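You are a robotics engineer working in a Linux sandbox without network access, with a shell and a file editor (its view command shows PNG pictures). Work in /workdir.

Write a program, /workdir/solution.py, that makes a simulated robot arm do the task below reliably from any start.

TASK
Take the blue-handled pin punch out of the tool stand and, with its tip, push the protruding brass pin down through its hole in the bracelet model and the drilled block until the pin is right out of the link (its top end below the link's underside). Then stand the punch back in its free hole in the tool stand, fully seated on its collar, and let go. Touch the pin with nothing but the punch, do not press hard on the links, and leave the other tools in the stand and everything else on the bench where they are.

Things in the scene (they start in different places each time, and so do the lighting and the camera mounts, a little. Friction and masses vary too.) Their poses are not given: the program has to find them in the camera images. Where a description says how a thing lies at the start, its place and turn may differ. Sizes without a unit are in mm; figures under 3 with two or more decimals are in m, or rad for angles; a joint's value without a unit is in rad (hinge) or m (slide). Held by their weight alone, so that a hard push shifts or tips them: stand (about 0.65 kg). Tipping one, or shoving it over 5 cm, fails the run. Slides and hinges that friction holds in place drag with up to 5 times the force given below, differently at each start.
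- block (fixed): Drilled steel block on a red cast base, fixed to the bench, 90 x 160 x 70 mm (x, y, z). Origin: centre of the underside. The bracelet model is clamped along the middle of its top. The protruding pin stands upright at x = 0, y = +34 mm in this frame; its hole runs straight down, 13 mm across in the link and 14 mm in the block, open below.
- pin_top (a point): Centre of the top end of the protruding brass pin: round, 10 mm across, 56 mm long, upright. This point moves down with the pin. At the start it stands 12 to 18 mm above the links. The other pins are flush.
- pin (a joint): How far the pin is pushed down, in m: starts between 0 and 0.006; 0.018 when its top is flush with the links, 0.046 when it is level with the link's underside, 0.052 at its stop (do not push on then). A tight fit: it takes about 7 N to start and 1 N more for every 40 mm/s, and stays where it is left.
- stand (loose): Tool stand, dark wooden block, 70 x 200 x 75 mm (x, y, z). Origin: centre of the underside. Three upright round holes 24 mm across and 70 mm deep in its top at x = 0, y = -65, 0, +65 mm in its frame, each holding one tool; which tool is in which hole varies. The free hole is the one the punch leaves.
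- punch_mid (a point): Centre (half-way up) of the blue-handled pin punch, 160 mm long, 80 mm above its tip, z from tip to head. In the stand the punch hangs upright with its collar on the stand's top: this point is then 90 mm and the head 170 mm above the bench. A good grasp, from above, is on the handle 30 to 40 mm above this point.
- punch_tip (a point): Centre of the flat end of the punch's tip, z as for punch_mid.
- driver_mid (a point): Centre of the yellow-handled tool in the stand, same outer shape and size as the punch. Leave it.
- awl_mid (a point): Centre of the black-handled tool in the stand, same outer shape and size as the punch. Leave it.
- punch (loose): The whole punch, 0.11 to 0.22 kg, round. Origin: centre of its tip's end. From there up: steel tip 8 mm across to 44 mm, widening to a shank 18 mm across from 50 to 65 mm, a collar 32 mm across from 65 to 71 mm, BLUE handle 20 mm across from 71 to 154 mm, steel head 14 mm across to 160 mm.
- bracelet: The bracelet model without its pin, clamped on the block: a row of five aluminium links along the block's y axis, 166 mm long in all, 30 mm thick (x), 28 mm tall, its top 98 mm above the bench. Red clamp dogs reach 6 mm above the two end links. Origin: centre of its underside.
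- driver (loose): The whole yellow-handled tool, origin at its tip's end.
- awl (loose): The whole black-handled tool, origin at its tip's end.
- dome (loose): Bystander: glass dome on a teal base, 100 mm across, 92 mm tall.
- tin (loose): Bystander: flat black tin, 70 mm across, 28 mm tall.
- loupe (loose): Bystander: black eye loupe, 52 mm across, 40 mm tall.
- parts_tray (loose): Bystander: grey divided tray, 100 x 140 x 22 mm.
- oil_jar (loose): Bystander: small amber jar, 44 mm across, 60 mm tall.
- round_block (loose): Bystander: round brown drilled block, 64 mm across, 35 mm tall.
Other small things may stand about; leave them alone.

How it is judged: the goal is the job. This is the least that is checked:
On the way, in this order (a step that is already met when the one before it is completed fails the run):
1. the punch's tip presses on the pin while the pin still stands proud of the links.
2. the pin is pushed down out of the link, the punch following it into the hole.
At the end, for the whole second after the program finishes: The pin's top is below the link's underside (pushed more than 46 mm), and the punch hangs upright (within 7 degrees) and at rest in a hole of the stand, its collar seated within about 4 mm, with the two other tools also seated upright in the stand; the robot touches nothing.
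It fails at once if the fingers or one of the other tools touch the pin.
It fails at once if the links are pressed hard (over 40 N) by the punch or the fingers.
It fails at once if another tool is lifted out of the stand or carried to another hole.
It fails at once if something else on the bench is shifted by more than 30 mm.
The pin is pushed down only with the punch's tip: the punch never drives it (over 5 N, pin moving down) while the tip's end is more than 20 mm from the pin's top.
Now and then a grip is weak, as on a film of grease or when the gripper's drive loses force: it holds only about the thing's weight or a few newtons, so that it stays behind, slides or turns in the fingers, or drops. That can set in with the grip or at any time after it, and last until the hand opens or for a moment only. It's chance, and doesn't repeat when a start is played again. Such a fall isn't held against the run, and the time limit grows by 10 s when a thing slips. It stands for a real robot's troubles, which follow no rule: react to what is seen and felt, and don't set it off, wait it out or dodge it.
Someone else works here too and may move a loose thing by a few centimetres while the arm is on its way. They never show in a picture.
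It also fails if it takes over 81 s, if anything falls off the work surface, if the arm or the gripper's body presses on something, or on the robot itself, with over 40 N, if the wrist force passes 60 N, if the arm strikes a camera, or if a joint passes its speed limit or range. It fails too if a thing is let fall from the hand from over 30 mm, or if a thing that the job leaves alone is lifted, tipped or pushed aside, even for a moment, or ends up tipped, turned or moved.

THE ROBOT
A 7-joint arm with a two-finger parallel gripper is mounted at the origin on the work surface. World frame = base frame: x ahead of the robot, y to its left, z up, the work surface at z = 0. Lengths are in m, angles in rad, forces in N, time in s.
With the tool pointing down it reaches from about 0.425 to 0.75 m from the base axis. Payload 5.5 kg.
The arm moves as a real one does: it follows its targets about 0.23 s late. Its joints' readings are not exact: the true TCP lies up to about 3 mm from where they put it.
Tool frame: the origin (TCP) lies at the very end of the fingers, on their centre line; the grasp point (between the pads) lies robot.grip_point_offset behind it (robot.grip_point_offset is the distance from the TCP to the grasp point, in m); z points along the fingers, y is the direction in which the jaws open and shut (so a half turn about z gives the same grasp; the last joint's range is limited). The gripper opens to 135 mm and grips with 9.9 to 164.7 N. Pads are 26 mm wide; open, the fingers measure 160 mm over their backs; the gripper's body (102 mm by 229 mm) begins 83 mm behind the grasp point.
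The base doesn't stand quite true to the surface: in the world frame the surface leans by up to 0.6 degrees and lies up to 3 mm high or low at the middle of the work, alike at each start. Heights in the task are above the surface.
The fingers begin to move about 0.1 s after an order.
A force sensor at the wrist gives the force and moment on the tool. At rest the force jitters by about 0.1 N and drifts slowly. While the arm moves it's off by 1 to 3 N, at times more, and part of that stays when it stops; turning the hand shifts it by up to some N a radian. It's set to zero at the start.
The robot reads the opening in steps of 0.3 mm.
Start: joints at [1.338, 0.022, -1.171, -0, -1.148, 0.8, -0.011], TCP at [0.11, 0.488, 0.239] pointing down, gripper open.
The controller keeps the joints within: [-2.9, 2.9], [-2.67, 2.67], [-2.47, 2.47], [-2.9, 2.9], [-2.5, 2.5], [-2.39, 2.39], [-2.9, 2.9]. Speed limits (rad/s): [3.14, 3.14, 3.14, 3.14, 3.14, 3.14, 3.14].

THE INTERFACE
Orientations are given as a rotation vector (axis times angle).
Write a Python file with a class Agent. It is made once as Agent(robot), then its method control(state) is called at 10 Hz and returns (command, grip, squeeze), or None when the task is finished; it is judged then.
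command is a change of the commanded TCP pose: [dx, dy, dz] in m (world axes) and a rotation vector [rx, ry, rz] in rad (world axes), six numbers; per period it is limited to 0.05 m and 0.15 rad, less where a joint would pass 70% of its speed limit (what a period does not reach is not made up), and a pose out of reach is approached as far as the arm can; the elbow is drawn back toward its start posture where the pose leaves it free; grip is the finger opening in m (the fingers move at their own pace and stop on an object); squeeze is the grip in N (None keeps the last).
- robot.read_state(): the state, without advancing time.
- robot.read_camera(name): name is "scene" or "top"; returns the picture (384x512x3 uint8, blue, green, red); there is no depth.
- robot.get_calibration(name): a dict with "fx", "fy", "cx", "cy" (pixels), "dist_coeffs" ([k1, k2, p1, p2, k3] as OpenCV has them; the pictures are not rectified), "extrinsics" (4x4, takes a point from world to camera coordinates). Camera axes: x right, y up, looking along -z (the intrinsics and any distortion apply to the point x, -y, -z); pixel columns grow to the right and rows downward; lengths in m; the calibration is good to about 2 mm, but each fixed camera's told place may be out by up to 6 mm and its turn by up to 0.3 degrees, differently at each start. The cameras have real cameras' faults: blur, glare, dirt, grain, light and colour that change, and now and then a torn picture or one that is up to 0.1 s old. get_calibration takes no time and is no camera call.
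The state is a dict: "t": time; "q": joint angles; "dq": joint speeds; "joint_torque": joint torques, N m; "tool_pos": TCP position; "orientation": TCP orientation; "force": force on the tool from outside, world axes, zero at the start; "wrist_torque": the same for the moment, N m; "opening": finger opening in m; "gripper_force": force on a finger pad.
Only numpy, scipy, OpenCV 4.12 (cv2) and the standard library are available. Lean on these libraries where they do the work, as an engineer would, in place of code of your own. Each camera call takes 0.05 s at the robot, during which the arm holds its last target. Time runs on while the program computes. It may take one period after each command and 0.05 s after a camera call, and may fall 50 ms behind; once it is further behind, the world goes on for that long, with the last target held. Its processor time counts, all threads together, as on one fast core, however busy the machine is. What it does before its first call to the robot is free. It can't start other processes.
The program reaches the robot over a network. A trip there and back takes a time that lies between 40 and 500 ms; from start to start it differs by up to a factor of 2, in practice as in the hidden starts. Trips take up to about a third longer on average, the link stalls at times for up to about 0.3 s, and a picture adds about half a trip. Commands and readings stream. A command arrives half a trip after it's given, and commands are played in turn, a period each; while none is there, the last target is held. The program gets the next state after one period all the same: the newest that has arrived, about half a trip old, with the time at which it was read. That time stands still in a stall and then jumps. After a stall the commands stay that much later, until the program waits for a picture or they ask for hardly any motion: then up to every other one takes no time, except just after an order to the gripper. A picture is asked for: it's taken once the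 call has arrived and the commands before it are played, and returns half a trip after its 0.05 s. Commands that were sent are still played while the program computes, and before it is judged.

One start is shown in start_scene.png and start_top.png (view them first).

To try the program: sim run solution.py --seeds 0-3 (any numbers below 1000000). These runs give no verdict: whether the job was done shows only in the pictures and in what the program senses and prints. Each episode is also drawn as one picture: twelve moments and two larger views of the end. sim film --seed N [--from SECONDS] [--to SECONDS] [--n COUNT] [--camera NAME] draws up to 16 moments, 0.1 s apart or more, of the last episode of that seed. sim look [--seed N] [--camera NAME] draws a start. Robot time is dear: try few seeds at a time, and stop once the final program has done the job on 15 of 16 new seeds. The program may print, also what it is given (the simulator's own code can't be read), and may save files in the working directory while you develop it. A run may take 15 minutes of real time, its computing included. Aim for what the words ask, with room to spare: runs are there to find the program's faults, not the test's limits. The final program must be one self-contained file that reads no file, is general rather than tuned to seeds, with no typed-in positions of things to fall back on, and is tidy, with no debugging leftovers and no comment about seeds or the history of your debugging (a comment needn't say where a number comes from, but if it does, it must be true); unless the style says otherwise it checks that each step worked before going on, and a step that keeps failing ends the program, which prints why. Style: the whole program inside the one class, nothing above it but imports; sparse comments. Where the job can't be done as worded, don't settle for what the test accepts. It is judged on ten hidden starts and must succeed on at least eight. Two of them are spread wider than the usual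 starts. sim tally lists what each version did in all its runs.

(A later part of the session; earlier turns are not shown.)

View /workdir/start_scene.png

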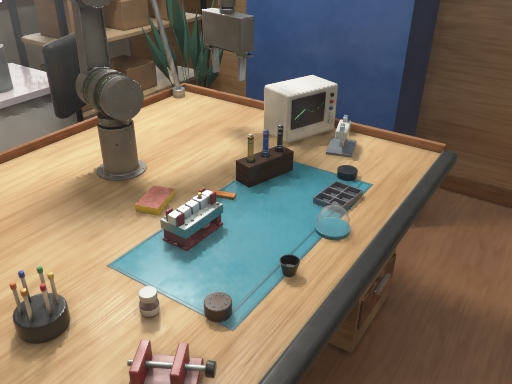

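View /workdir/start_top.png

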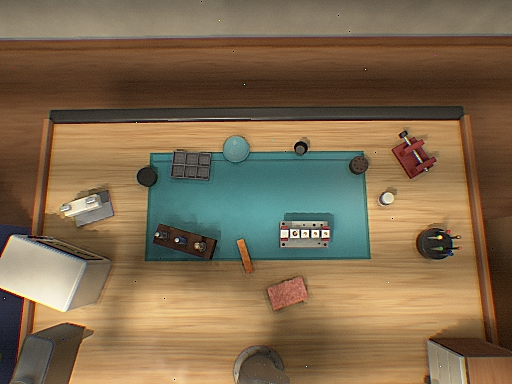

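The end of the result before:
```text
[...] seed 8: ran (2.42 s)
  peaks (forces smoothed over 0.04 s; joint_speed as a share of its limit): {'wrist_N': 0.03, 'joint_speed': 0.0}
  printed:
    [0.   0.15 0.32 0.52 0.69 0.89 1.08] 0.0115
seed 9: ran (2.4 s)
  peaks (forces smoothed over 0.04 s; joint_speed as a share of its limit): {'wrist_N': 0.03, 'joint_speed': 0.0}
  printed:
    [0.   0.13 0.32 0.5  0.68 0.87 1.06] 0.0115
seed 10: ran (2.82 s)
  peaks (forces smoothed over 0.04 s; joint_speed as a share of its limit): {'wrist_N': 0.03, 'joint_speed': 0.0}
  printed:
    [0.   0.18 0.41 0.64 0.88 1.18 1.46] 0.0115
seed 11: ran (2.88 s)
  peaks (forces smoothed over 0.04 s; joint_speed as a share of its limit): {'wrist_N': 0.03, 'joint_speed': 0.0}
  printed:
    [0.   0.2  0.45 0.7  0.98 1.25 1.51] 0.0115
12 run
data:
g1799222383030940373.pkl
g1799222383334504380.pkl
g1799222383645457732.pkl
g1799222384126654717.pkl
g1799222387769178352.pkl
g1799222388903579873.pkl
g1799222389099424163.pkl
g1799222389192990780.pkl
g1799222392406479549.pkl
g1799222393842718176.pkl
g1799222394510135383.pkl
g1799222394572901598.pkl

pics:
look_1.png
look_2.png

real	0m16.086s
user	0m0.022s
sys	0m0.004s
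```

```bash
cd /workdir; cat > mont.py <<'E'
import cv2,pickle,glob,numpy as np
D=[pickle.load(open(f,'rb')) for f in sorted(glob.glob('data/g*.pkl'))]
for n in('scene','top'):
    ims=[d['img'][n][0] for d in D]
    cv2.imwrite('m_%s.png'%n,np.vstack([np.hstack(ims[i:i+3]) for i in range(0,12,3)]))
for d in D:
    print([np.round(np.linalg.inv(d['cal'][n]['extrinsics'])[:3,3],3) for n in('scene','top')],d['cal']['scene']['fx'],d['cal']['top']['fx'])
E
python3 mont.py
```

View /workdir/m_scene.png

View /workdir/m_top.png

```text
[array([ 1.236, -1.065,  0.751]), array([ 0.369, -0.031,  1.237])] 493.3333333333333 345.69066666666663
[array([ 1.252, -1.053,  0.776]), array([ 0.394, -0.031,  1.243])] 493.3333333333333 345.69066666666663
[array([ 1.233, -1.044,  0.789]), array([ 0.387, -0.041,  1.216])] 493.3333333333333 345.69066666666663
[array([ 1.252, -1.038,  0.775]), array([ 0.381, -0.014,  1.243])] 493.3333333333333 345.69066666666663
[array([ 1.249, -1.028,  0.776]), array([ 0.37 , -0.044,  1.241])] 493.3333333333333 345.69066666666663
[array([ 1.235, -1.05 ,  0.782]), array([ 0.406, -0.045,  1.231])] 493.3333333333333 345.69066666666663
[array([ 1.239, -1.056,  0.775]), array([ 0.379, -0.019,  1.228])] 493.3333333333333 345.69066666666663
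[array([ 1.227, -1.061,  0.75 ]), array([ 0.366, -0.04 ,  1.221])] 493.3333333333333 345.69066666666663
[array([ 1.266, -1.044,  0.75 ]), array([ 0.401, -0.022,  1.233])] 493.3333333333333 345.69066666666663
[array([ 1.241, -1.037,  0.762]), array([ 0.38 , -0.032,  1.242])] 493.3333333333333 345.69066666666663
[array([ 1.228, -1.027,  0.774]), array([ 0.376, -0.039,  1.248])] 493.3333333333333 345.69066666666663
[array([ 1.236, -1.039,  0.773]), array([ 0.406, -0.041,  1.247])] 493.3333333333333 345.69066666666663
```

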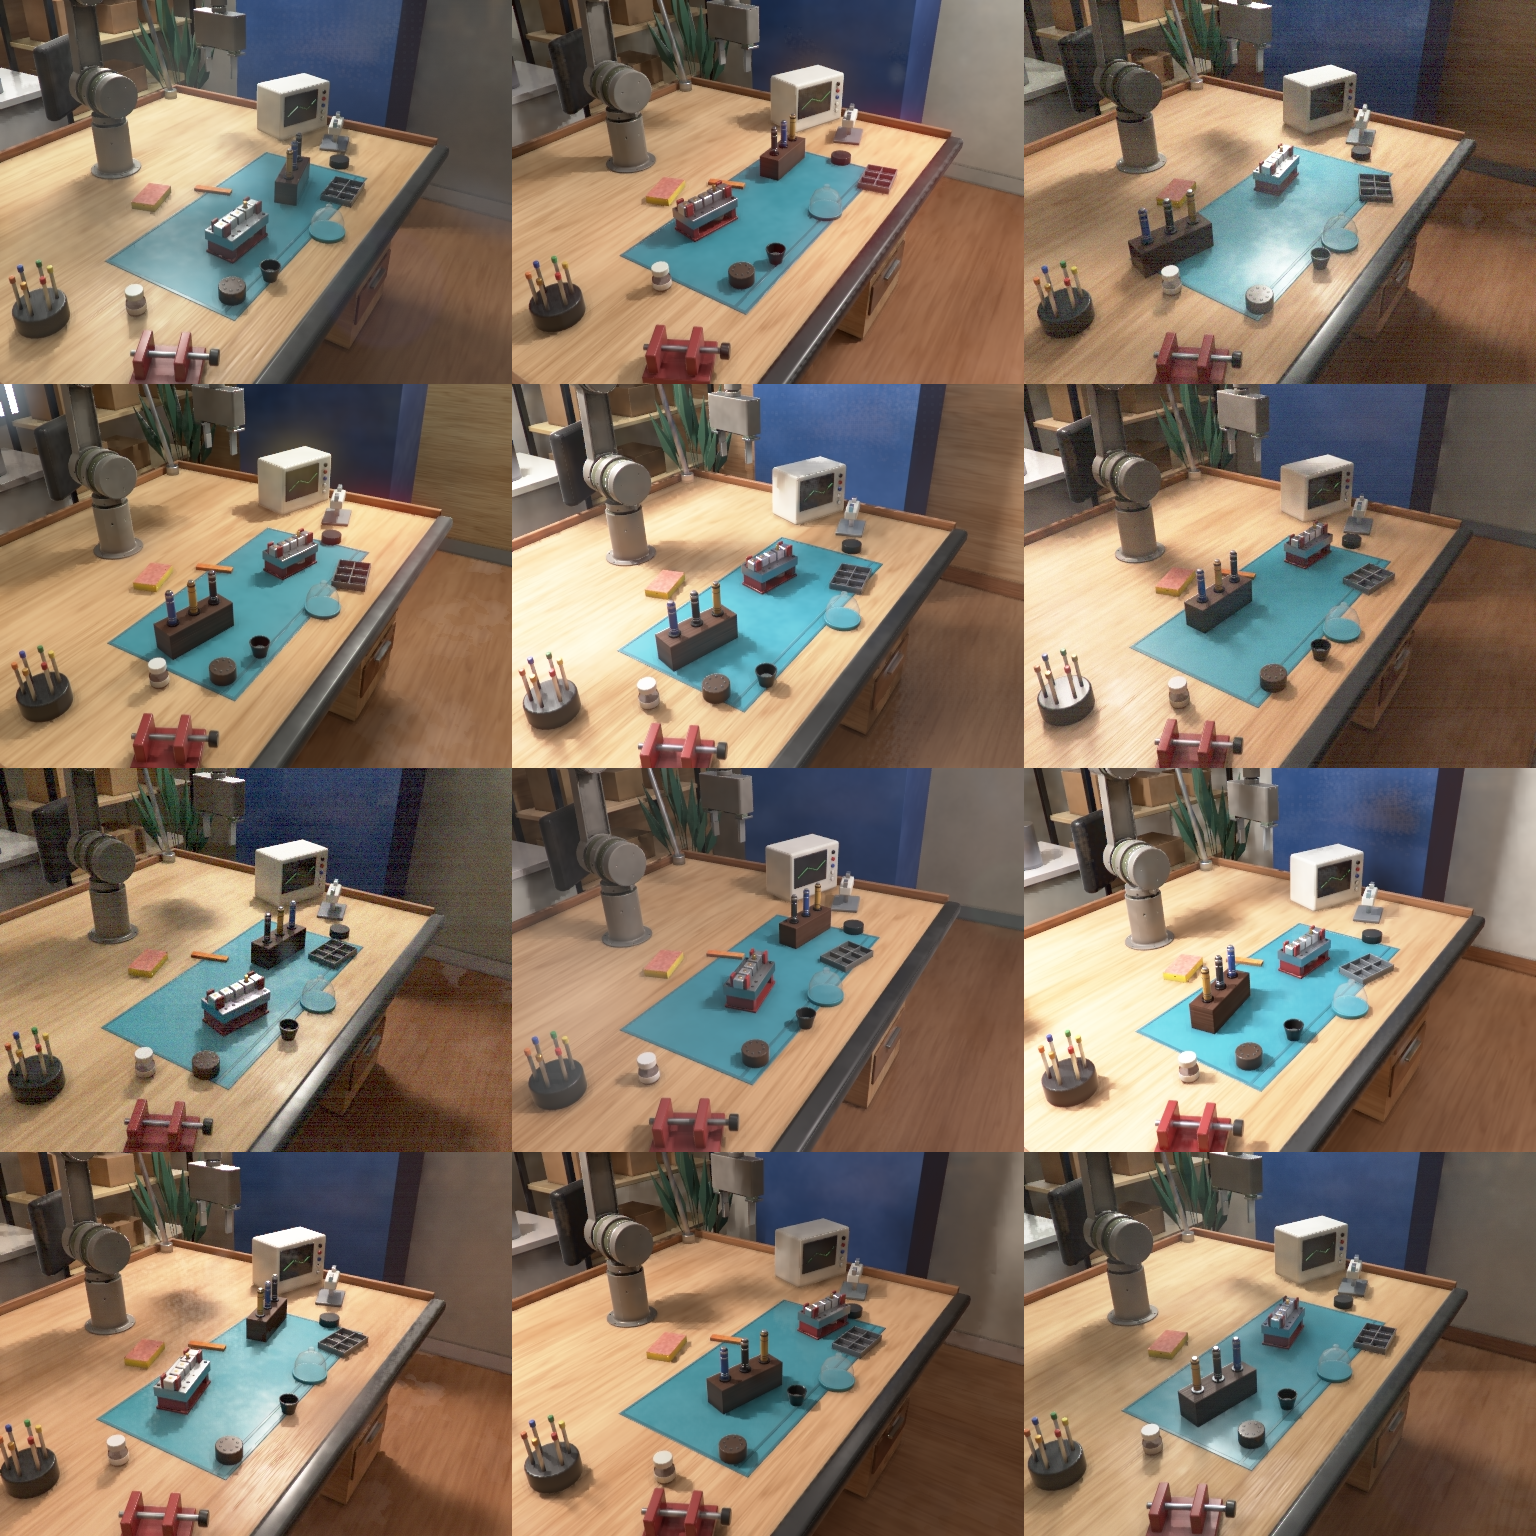

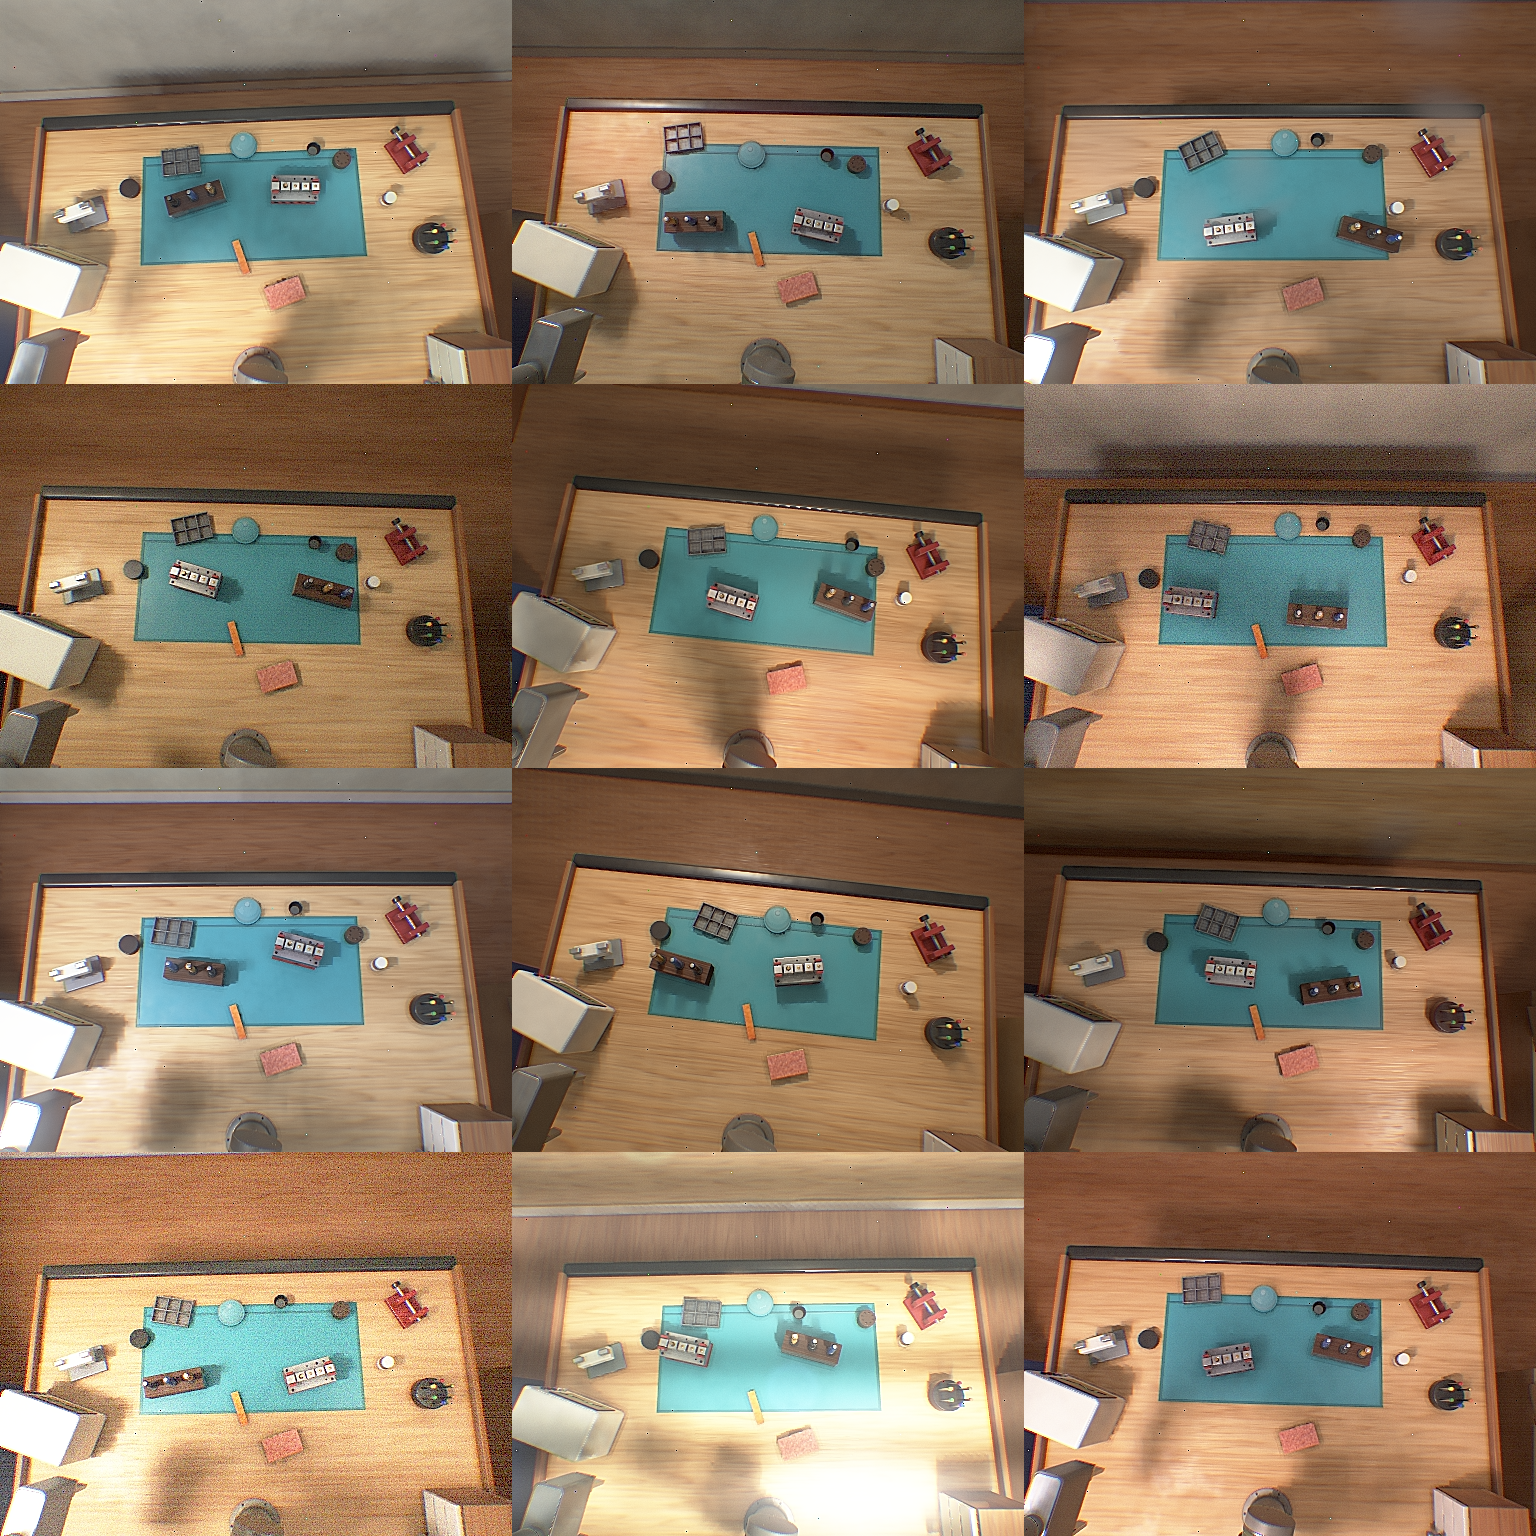

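```bash
cd /workdir; cat > ortho.py <<'E'
import cv2,pickle,glob,numpy as np
D=[pickle.load(open(f,'rb')) for f in sorted(glob.glob('data/g*.pkl'))]
def proj(c,P):
    P=np.asarray(P,float);E=c['extrinsics'];p=(P.reshape(-1,3)@E[:3,:3].T+E[:3,3])*[1,-1,-1]
    K=np.array([[c['fx'],0,c['cx']],[0,c['fy'],c['cy']],[0,0,1]])
    return cv2.projectPoints(p,np.zeros(3),np.zeros(3),K,c['dist_coeffs'])[0].reshape(P.shape[:-1]+(2,))
if __name__=='__main__':
  out=[]
  for d in D:
    X,Y=np.meshgrid(np.arange(.75,.40,-.001),np.arange(.4,-.4,-.001),indexing='ij')
    uv=proj(d['cal']['top'],np.dstack([X,Y,X*0+.085])).astype(np.float32)
    im=np.mean(d['img']['top'],0).astype(np.uint8)
    out.append(cv2.remap(im,uv,None,cv2.INTER_CUBIC))
  cv2.imwrite('a.png',np.vstack([np.hstack(out[i:i+2]) for i in range(0,12,2)]))
E
python3 ortho.py
```

View /workdir/a.png

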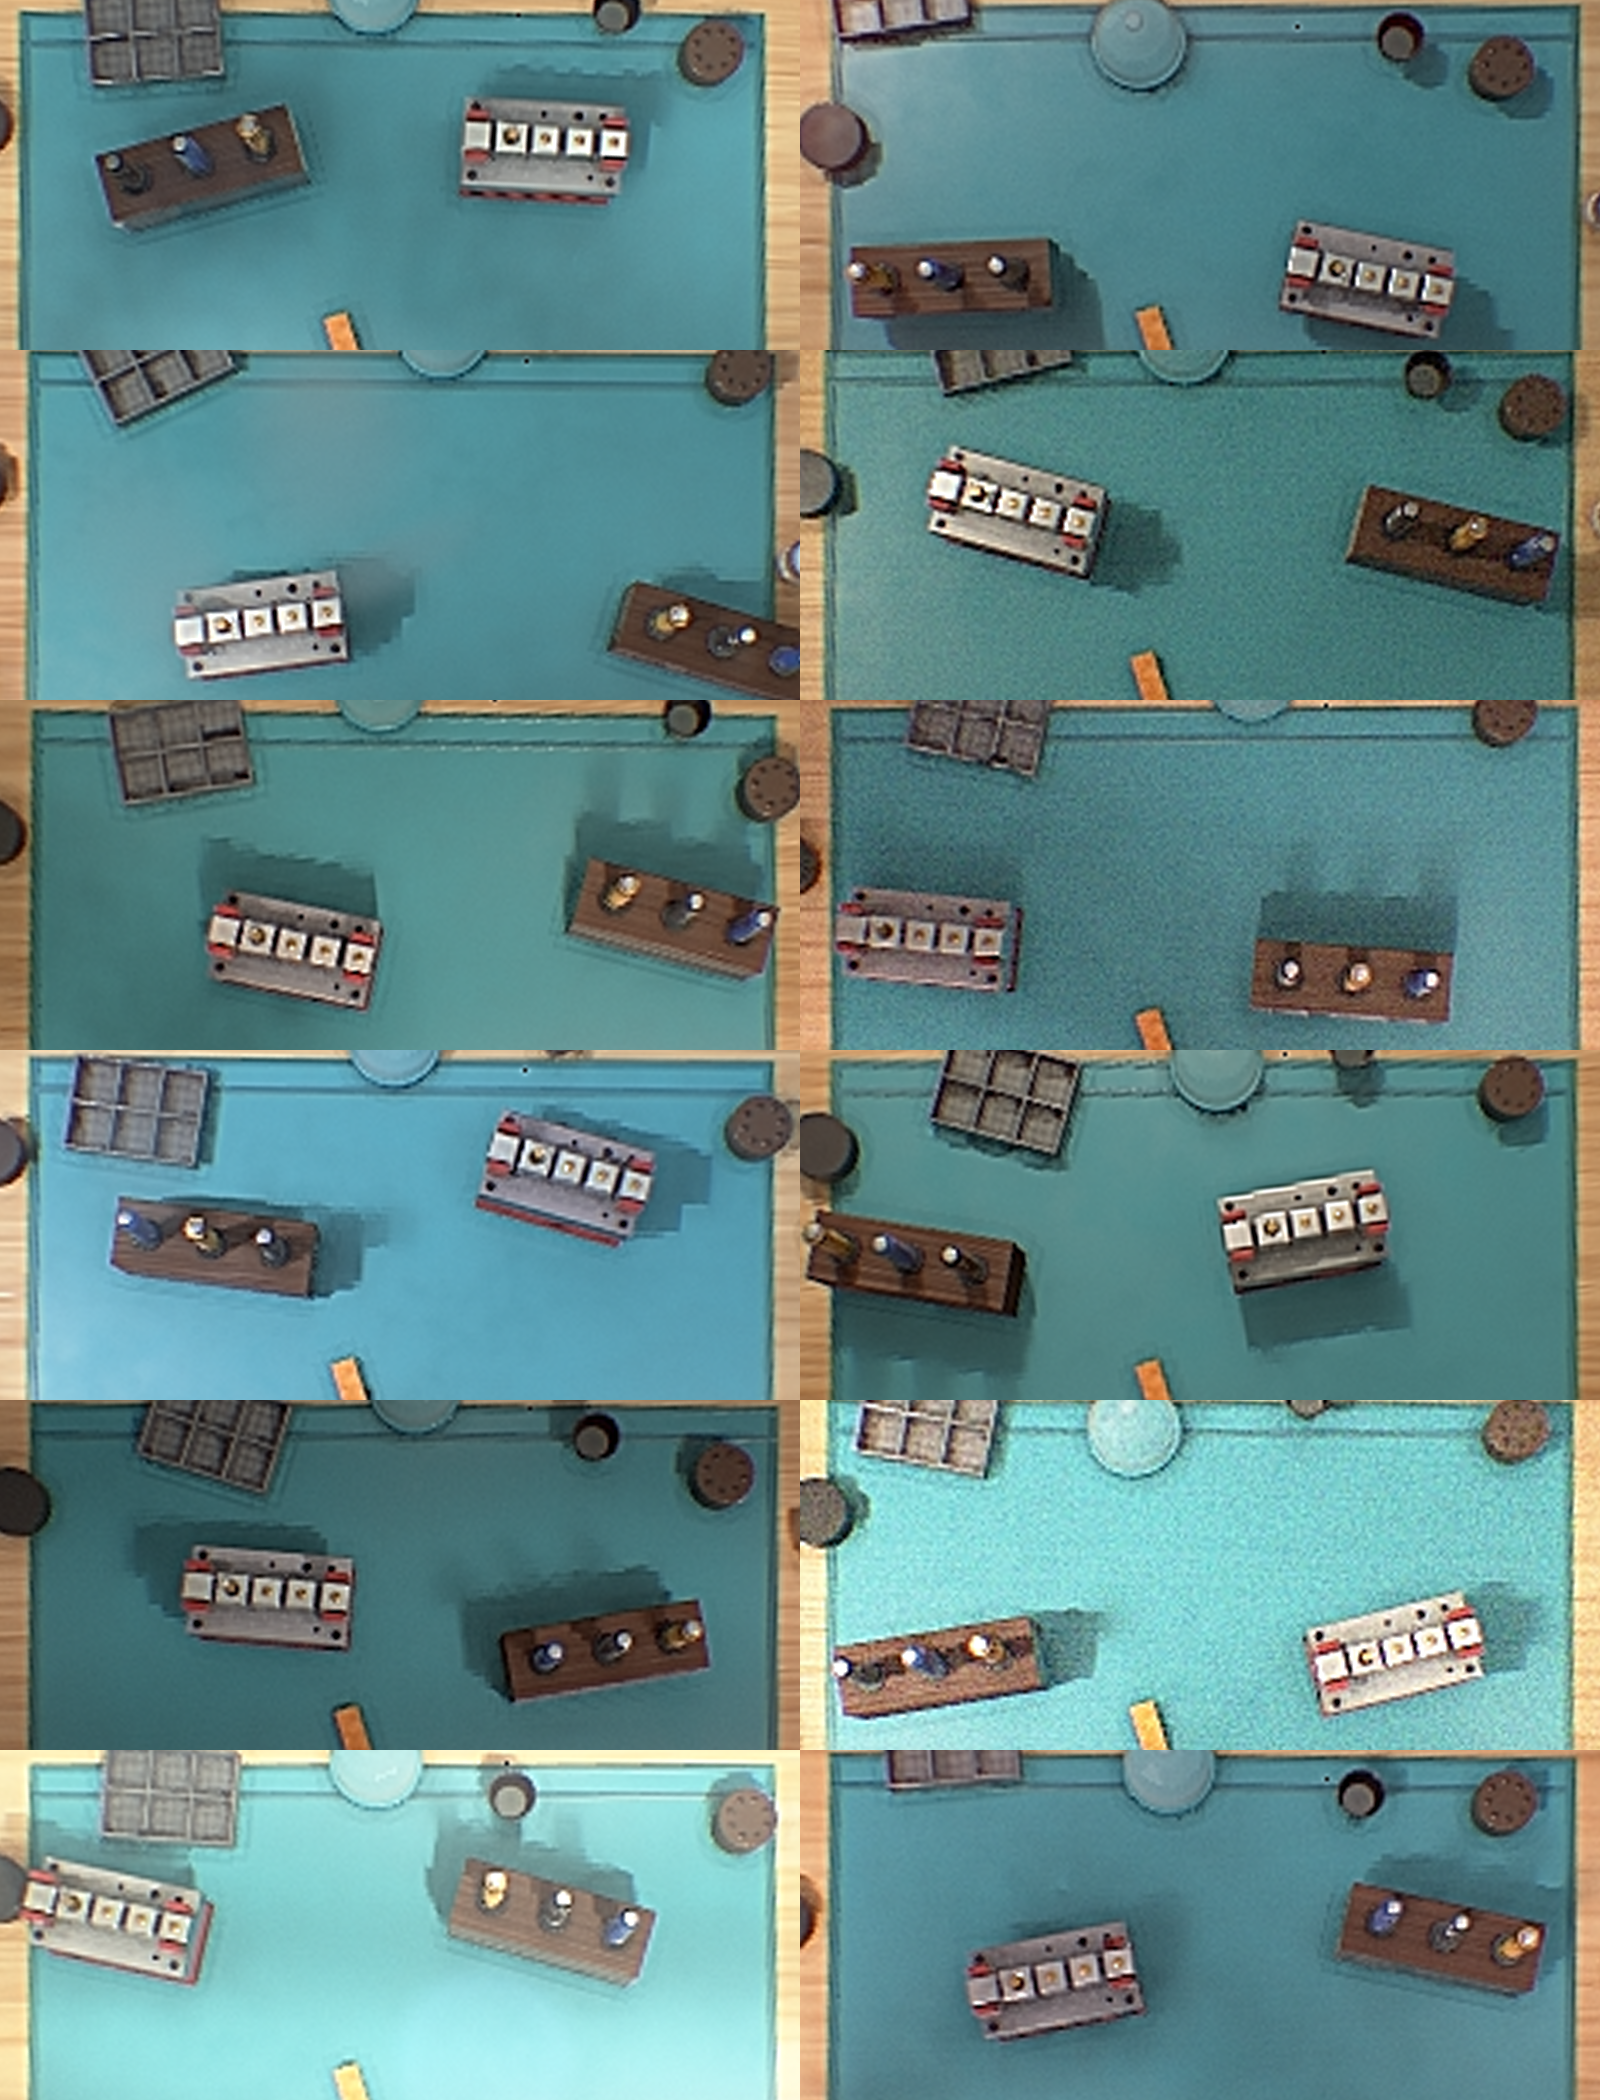

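```bash
cd /workdir; cat > vis.py <<'E'
import cv2
import numpy as np
from scipy.spatial.transform import Rotation


class Vis:
    HOLES = (-0.065, 0.0, 0.065)

    def __init__(self, robot):
        self.robot = robot
        cv2.setNumThreads(1)
        self.cams = {name: self.camera(robot.get_calibration(name)) for name in ("scene", "top")}

    @staticmethod
    def camera(cal):
        K = np.array([[cal["fx"], 0, cal["cx"]], [0, cal["fy"], cal["cy"]], [0, 0, 1.0]])
        E = np.asarray(cal["extrinsics"], float)
        maps = cv2.initUndistortRectifyMap(K, np.asarray(cal["dist_coeffs"], float), None, K, (512, 384), cv2.CV_32FC1)
        return {"P": K @ np.diag([1.0, -1, -1]) @ E[:3], "eye": np.linalg.inv(E)[:3, 3], "maps": maps}

    def develop(self, name, frames):
        img = np.median(frames, axis=0) if len(frames) > 2 else np.mean(frames, axis=0)
        img = cv2.remap(img.astype(np.float32), *self.cams[name]["maps"], cv2.INTER_CUBIC)
        return np.log(np.maximum(img, 0) + 40)

    def project(self, name, pts):
        P = self.cams[name]["P"].astype(np.float32)
        h = (np.asarray(pts, np.float32).reshape(-1, 3) @ P[:, :3].T + P[:, 3]).reshape(np.shape(pts))
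        return h[..., :2] / h[..., 2:]

    @staticmethod
    def sample(img, uv):
        grid = np.ascontiguousarray(uv, np.float32).reshape(len(uv), -1, 2)
        out = cv2.remap(img, grid, None, cv2.INTER_LINEAR, borderMode=cv2.BORDER_REPLICATE)
        return out.reshape(uv.shape[:-1] + (-1,))

    @staticmethod
    def place(pose, pts):
        """Body points to the world; a pose is (x, y, z, yaw)."""
        return Rotation.from_euler("z", pose[3]).apply(np.reshape(pts, (-1, 3))).reshape(np.shape(pts)) + pose[:3]

    @staticmethod
    def box_edges(lo, hi, eye, top_only=False):
        box = np.array([lo, hi], float)
        seen = lambda axis, side: eye[axis] > hi[axis] if side else eye[axis] < lo[axis]
        edges = []
        for axis in range(3):
            a, b = (axis + 1) % 3, (axis + 2) % 3
            for i, j in ((0, 0), (0, 1), (1, 0), (1, 1)):
                edge = box.copy()
                edge[:, a], edge[:, b] = box[i, a], box[j, b]
                if (seen(a, i) or seen(b, j)) and not (top_only and edge[0, 2] < hi[2]):
                    edges.append(edge)
        return edges

    @staticmethod
    def rod_edges(y, radius, z0, z1, eye):
        side = np.array([y - eye[1], eye[0], 0])
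        side *= radius / np.linalg.norm(side)
        return [np.array([[0, y, z0], [0, y, z1]]) + s * side for s in (-1, 1)]

    def outline(self, kind, name, pose):
        """Short straight pieces of a thing's visible edges, in its own frame."""
        eye = Rotation.from_euler("z", -pose[3]).apply(self.cams[name]["eye"] - pose[:3])
        if kind == "stand":
            edges = self.box_edges((-0.035, -0.1, 0), (0.035, 0.1, 0.075), eye)
            if name == "scene":
                for y in self.HOLES:
                    edges += self.rod_edges(y, 0.01, 0.09, 0.16, eye)
        else:
            edges = self.box_edges((-0.045, -0.08, 0.045), (0.045, 0.08, 0.07), eye, name == "top")
            for y in np.arange(-2, 3) * 0.034:
                edges += self.box_edges((-0.015, y - 0.015, 0.07), (0.015, y + 0.015, 0.098), eye, True)
        pieces = []
        for a, b in edges:
            n = max(1, round(np.linalg.norm(b - a) / 0.035))
            pieces += list((a + np.outer((np.arange(5 * n) + 0.5) / (5 * n), b - a)).reshape(n, 5, 3))
        return np.array(pieces)

    def edge_scores(self, name, img, pieces, pose, shifts, reach):
        """Contrast across the projected pieces, for each world shift of the pose."""
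        world = self.place(pose, pieces)
        uv = self.project(name, world)
        along = uv[:, -1] - uv[:, 0]
        length = np.linalg.norm(along, axis=1) + 1e-6
        normal = (reach * along[:, ::-1] * (1, -1) / length[:, None]).astype(np.float32)[:, None]
        middle = world[:, 2]
        uv = uv + (self.project(name, middle + shifts[:, None]) - uv[:, 2])[:, :, None]
        step = np.einsum("ijkc->ijc", self.sample(img, uv + normal) - self.sample(img, uv - normal)) / 5
        weight = np.minimum(length / 6, 1)
        return np.log1p(np.linalg.norm(step, axis=2) / 0.25) @ weight / weight.sum()

    def fit(self, kind, name, img, pose, span=0.012, turn=0.08):
        """Coarse-to-fine search for the pose on the bench whose outline best matches the picture."""
        pose = np.array(pose, float)
        for step, blur in ((0.004, 1.1), (0.0015, 0.7), (0.0005, 0.6)):
            soft = cv2.GaussianBlur(img, None, blur)
            pieces = self.outline(kind, name, pose)
            ticks = np.arange(-round(span / step), round(span / step) + 1)
            shifts = step * np.array([(i, j, 0) for i in ticks for j in ticks])
            count = round(turn / (10 * step))
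            yaws = pose[3] + 10 * step * np.arange(-count, count + 1)
            scores = np.array([self.edge_scores(name, soft, pieces, np.r_[pose[:3], a], shifts, blur) for a in yaws])
            i, j = np.unravel_index(scores.argmax(), scores.shape)
            pose = np.r_[pose[:3] + shifts[j], yaws[i]]
            span, turn = 1.3 * step, 8 * step
        return pose, scores.max()

    def candidates(self, kind, img, count=3):
        """Likely poses, by matching a painted plan of the thing to the top picture."""
        cell, height = 0.004, 0.075 if kind == "stand" else 0.085
        xs, ys = np.arange(0.15, 0.95, cell), np.arange(-0.68, 0.68, cell)
        X, Y = np.meshgrid(xs, ys, indexing="ij")
        plan = self.sample(cv2.GaussianBlur(img, None, 0.7), self.project("top", np.dstack([X, Y, X * 0 + height])))
        plan = np.dstack([plan.mean(axis=2), 1.5 * (plan[..., 2] - plan[..., 1])])
        half = 30
        U, V = np.meshgrid(*[np.arange(-half, half + 1) * cell] * 2, indexing="ij")
        yaws = np.arange(-1.5, 1.6, 0.125)
        maps = []
        for yaw in yaws:
            x, y = abs(U * np.cos(yaw) + V * np.sin(yaw)), abs(V * np.cos(yaw) - U * np.sin(yaw))
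            paint = np.zeros(U.shape + (2,), np.float32)
            if kind == "stand":
                paint[(x < 0.035) & (y < 0.1)] = (-0.4, 0.6)
            else:
                paint[(x < 0.045) & (y < 0.08)] = (0.15, 0.55)
                paint[(x < 0.025) & (abs(y - 0.068) < 0.011)] = (-0.1, 1.3)
                paint[(x < 0.015) & (y < 0.083)] = (0.5, 0.55)
            maps.append(cv2.matchTemplate(plan, paint, cv2.TM_CCOEFF_NORMED))
        best, which = np.max(maps, axis=0), np.argmax(maps, axis=0)
        radius = np.hypot(X, Y)[half:-half, half:-half]
        best[(radius < 0.33) | (radius > 0.85)] = -1
        found = []
        for _ in range(count):
            i, j = np.unravel_index(best.argmax(), best.shape)
            found.append((np.array([xs[i + half], ys[j + half], 0, yaws[which[i, j]]]),best[i,j]))
            cv2.circle(best, (int(j), int(i)), 12, -1, -1)
        return found
E
cat > tv.py <<'E'
from vis import *
import pickle,glob,time
D=[pickle.load(open(f,'rb')) for f in sorted(glob.glob('data/g*.pkl'))]
class R:
    def __init__(s,d):s.d=d
    def get_calibration(s,n):return s.d['cal'][n]
def draw(v,n,img,kind,pose,S=5,W=(90,70)):
    c=v.project(n,pose[:3]+[0,0,.07]);o=np.round(c-np.array(W)/2).astype(int)
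    im=np.clip(np.exp(img)-40,0,255).astype(np.uint8)[o[1]:o[1]+W[1],o[0]:o[0]+W[0]]
    im=cv2.resize(im,None,fx=S,fy=S,interpolation=cv2.INTER_CUBIC)
    for p in v.project(n,v.place(pose,v.outline(kind,n,pose))).reshape(-1,2):
        q=np.round((p-o+.5)*S-.5).astype(int);cv2.circle(im,tuple(map(int,q)),1,(0,255,0),-1)
    return im
if __name__=='__main__':
  rows=[]
  for d in D:
    v=Vis(R(d));I={n:v.develop(n,d['img'][n]) for n in v.cams};row=[]
    for k in('stand','block'):
        t=time.time();c=v.candidates(k,I['top']);t1=time.time()
        p,s=v.fit(k,'top',I['top'],c[0][0]);q,s2=v.fit(k,'scene',I['scene'],p,.024,.04)
        print(k,np.round([x[1] for x in c],2),np.round(p,3),np.round((q-p)*1000,1),round(s,2),round(s2,2),round(t1-t,2),round(time.time()-t1,2))
        row+=[draw(v,'top',I['top'],k,p),draw(v,'scene',I['scene'],k,q,W=(90,70))]
    rows.append(np.hstack(row))
  cv2.imwrite('a.png',np.vstack(rows[:6]));cv2.imwrite('b.png',np.vstack(rows[6:]))
E
python3 tv.py
```

View /workdir/a.png

```text
stand [0.8  0.59 0.59] [0.589 0.203 0.    0.265] [ 5. -8.  0. 10.] 0.76 0.59 0.1 0.03
block [0.7  0.46 0.43] [ 0.608 -0.144  0.    -0.065] [  9.5 -14.5   0.   20. ] 1.08 0.76 0.1 0.03
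stand [0.65 0.49 0.44] [0.474 0.252 0.    0.055] [-2.5 -1.   0.  10. ] 0.71 0.82 0.09 0.03
block [0.55 0.32 0.32] [ 0.473 -0.168  0.    -0.22 ] [ 6. -5.  0. 30.] 1.07 0.65 0.1 0.03
stand [0.51 0.47 0.45] [ 0.459 -0.323  0.    -0.295] [-14.5   6.    0.   -5. ] 0.77 0.82 0.1 0.03
block [0.57 0.42 0.41] [0.478 0.141 0.    0.135] [-17.5  17.    0.    0. ] 1.02 0.56 0.1 0.03
stand [0.85 0.66 0.56] [ 0.56  -0.258  0.    -0.245] [-7.5  2.5  0.  10. ] 0.98 0.87 0.1 0.02
block [0.69 0.45 0.43] [ 0.595  0.182  0.    -0.25 ] [-10.    6.5   0.   -5. ] 1.07 0.64 0.1 0.03
stand [0.72 0.56 0.55] [ 0.538 -0.271  0.    -0.26 ] [-4.  -3.5  0.  10. ] 0.58 0.93 0.1 0.03
block [0.78 0.49 0.45] [ 0.504  0.108  0.    -0.2  ] [-5.  6.  0. 10.] 1.16 0.57 0.1 0.03
stand [0.7  0.56 0.55] [ 0.473 -0.152  0.    -0.075] [-2.  3.  0. 10.] 0.83 0.82 0.1 0.03
block [0.56 0.44 0.4 ] [ 0.51   0.243  0.    -0.1  ] [  0.5   1.    0.  -15. ] 0.79 0.48 0.1 0.03
stand [0.81 0.71 0.58] [ 0.558  0.19   0.    -0.14 ] [-3.  -1.5  0.  20. ] 0.76 1.06 0.1 0.03
block [0.63 0.39 0.37] [ 0.623 -0.169  0.    -0.12 ] [ 11.   -3.5   0.  -80. ] 0.77 0.75 0.1 0.03
stand [0.68 0.6  0.49] [ 0.542  0.291  0.    -0.155] [ -1.5  16.    0.  -15. ] 1.0 0.81 0.1 0.03
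block [0.69 0.38 0.38] [ 0.575 -0.104  0.     0.19 ] [ 1.5  3.   0.  10. ] 1.16 0.56 0.1 0.03
stand [0.86 0.68 0.66] [ 0.503 -0.207  0.     0.17 ] [12. -7.  0.  5.] 1.03 0.89 0.1 0.03
block [0.74 0.44 0.43] [ 0.557  0.132  0.    -0.09 ] [ 15. -16.   0.  20.] 1.14 0.63 0.1 0.03
stand [0.78 0.67 0.63] [0.486 0.265 0.    0.16 ] [-19.  14.   0.   5.] 1.08 0.98 0.1 0.03
block [0.77 0.41 0.39] [ 0.498 -0.196  0.     0.235] [-7.  -1.5  0.  25. ] 0.99 0.8 0.1 0.03
stand [0.83 0.63 0.63] [ 0.585 -0.152  0.    -0.28 ] [ 2.  -6.5  0.   0. ] 0.56 0.8 0.1 0.02
block [0.42 0.38 0.32] [ 0.582 -0.148  0.    -0.265] [ -5.   15.5   0.  -20. ] 0.37 0.35 0.09 0.03
stand [0.85 0.63 0.61] [ 0.565 -0.244  0.    -0.22 ] [ 5.  4.  0. 10.] 0.71 0.91 0.09 0.02
block [0.76 0.49 0.43] [0.521 0.147 0.    0.2  ] [3.5 7.  0.  5. ] 1.04 0.56 0.08 0.03
```

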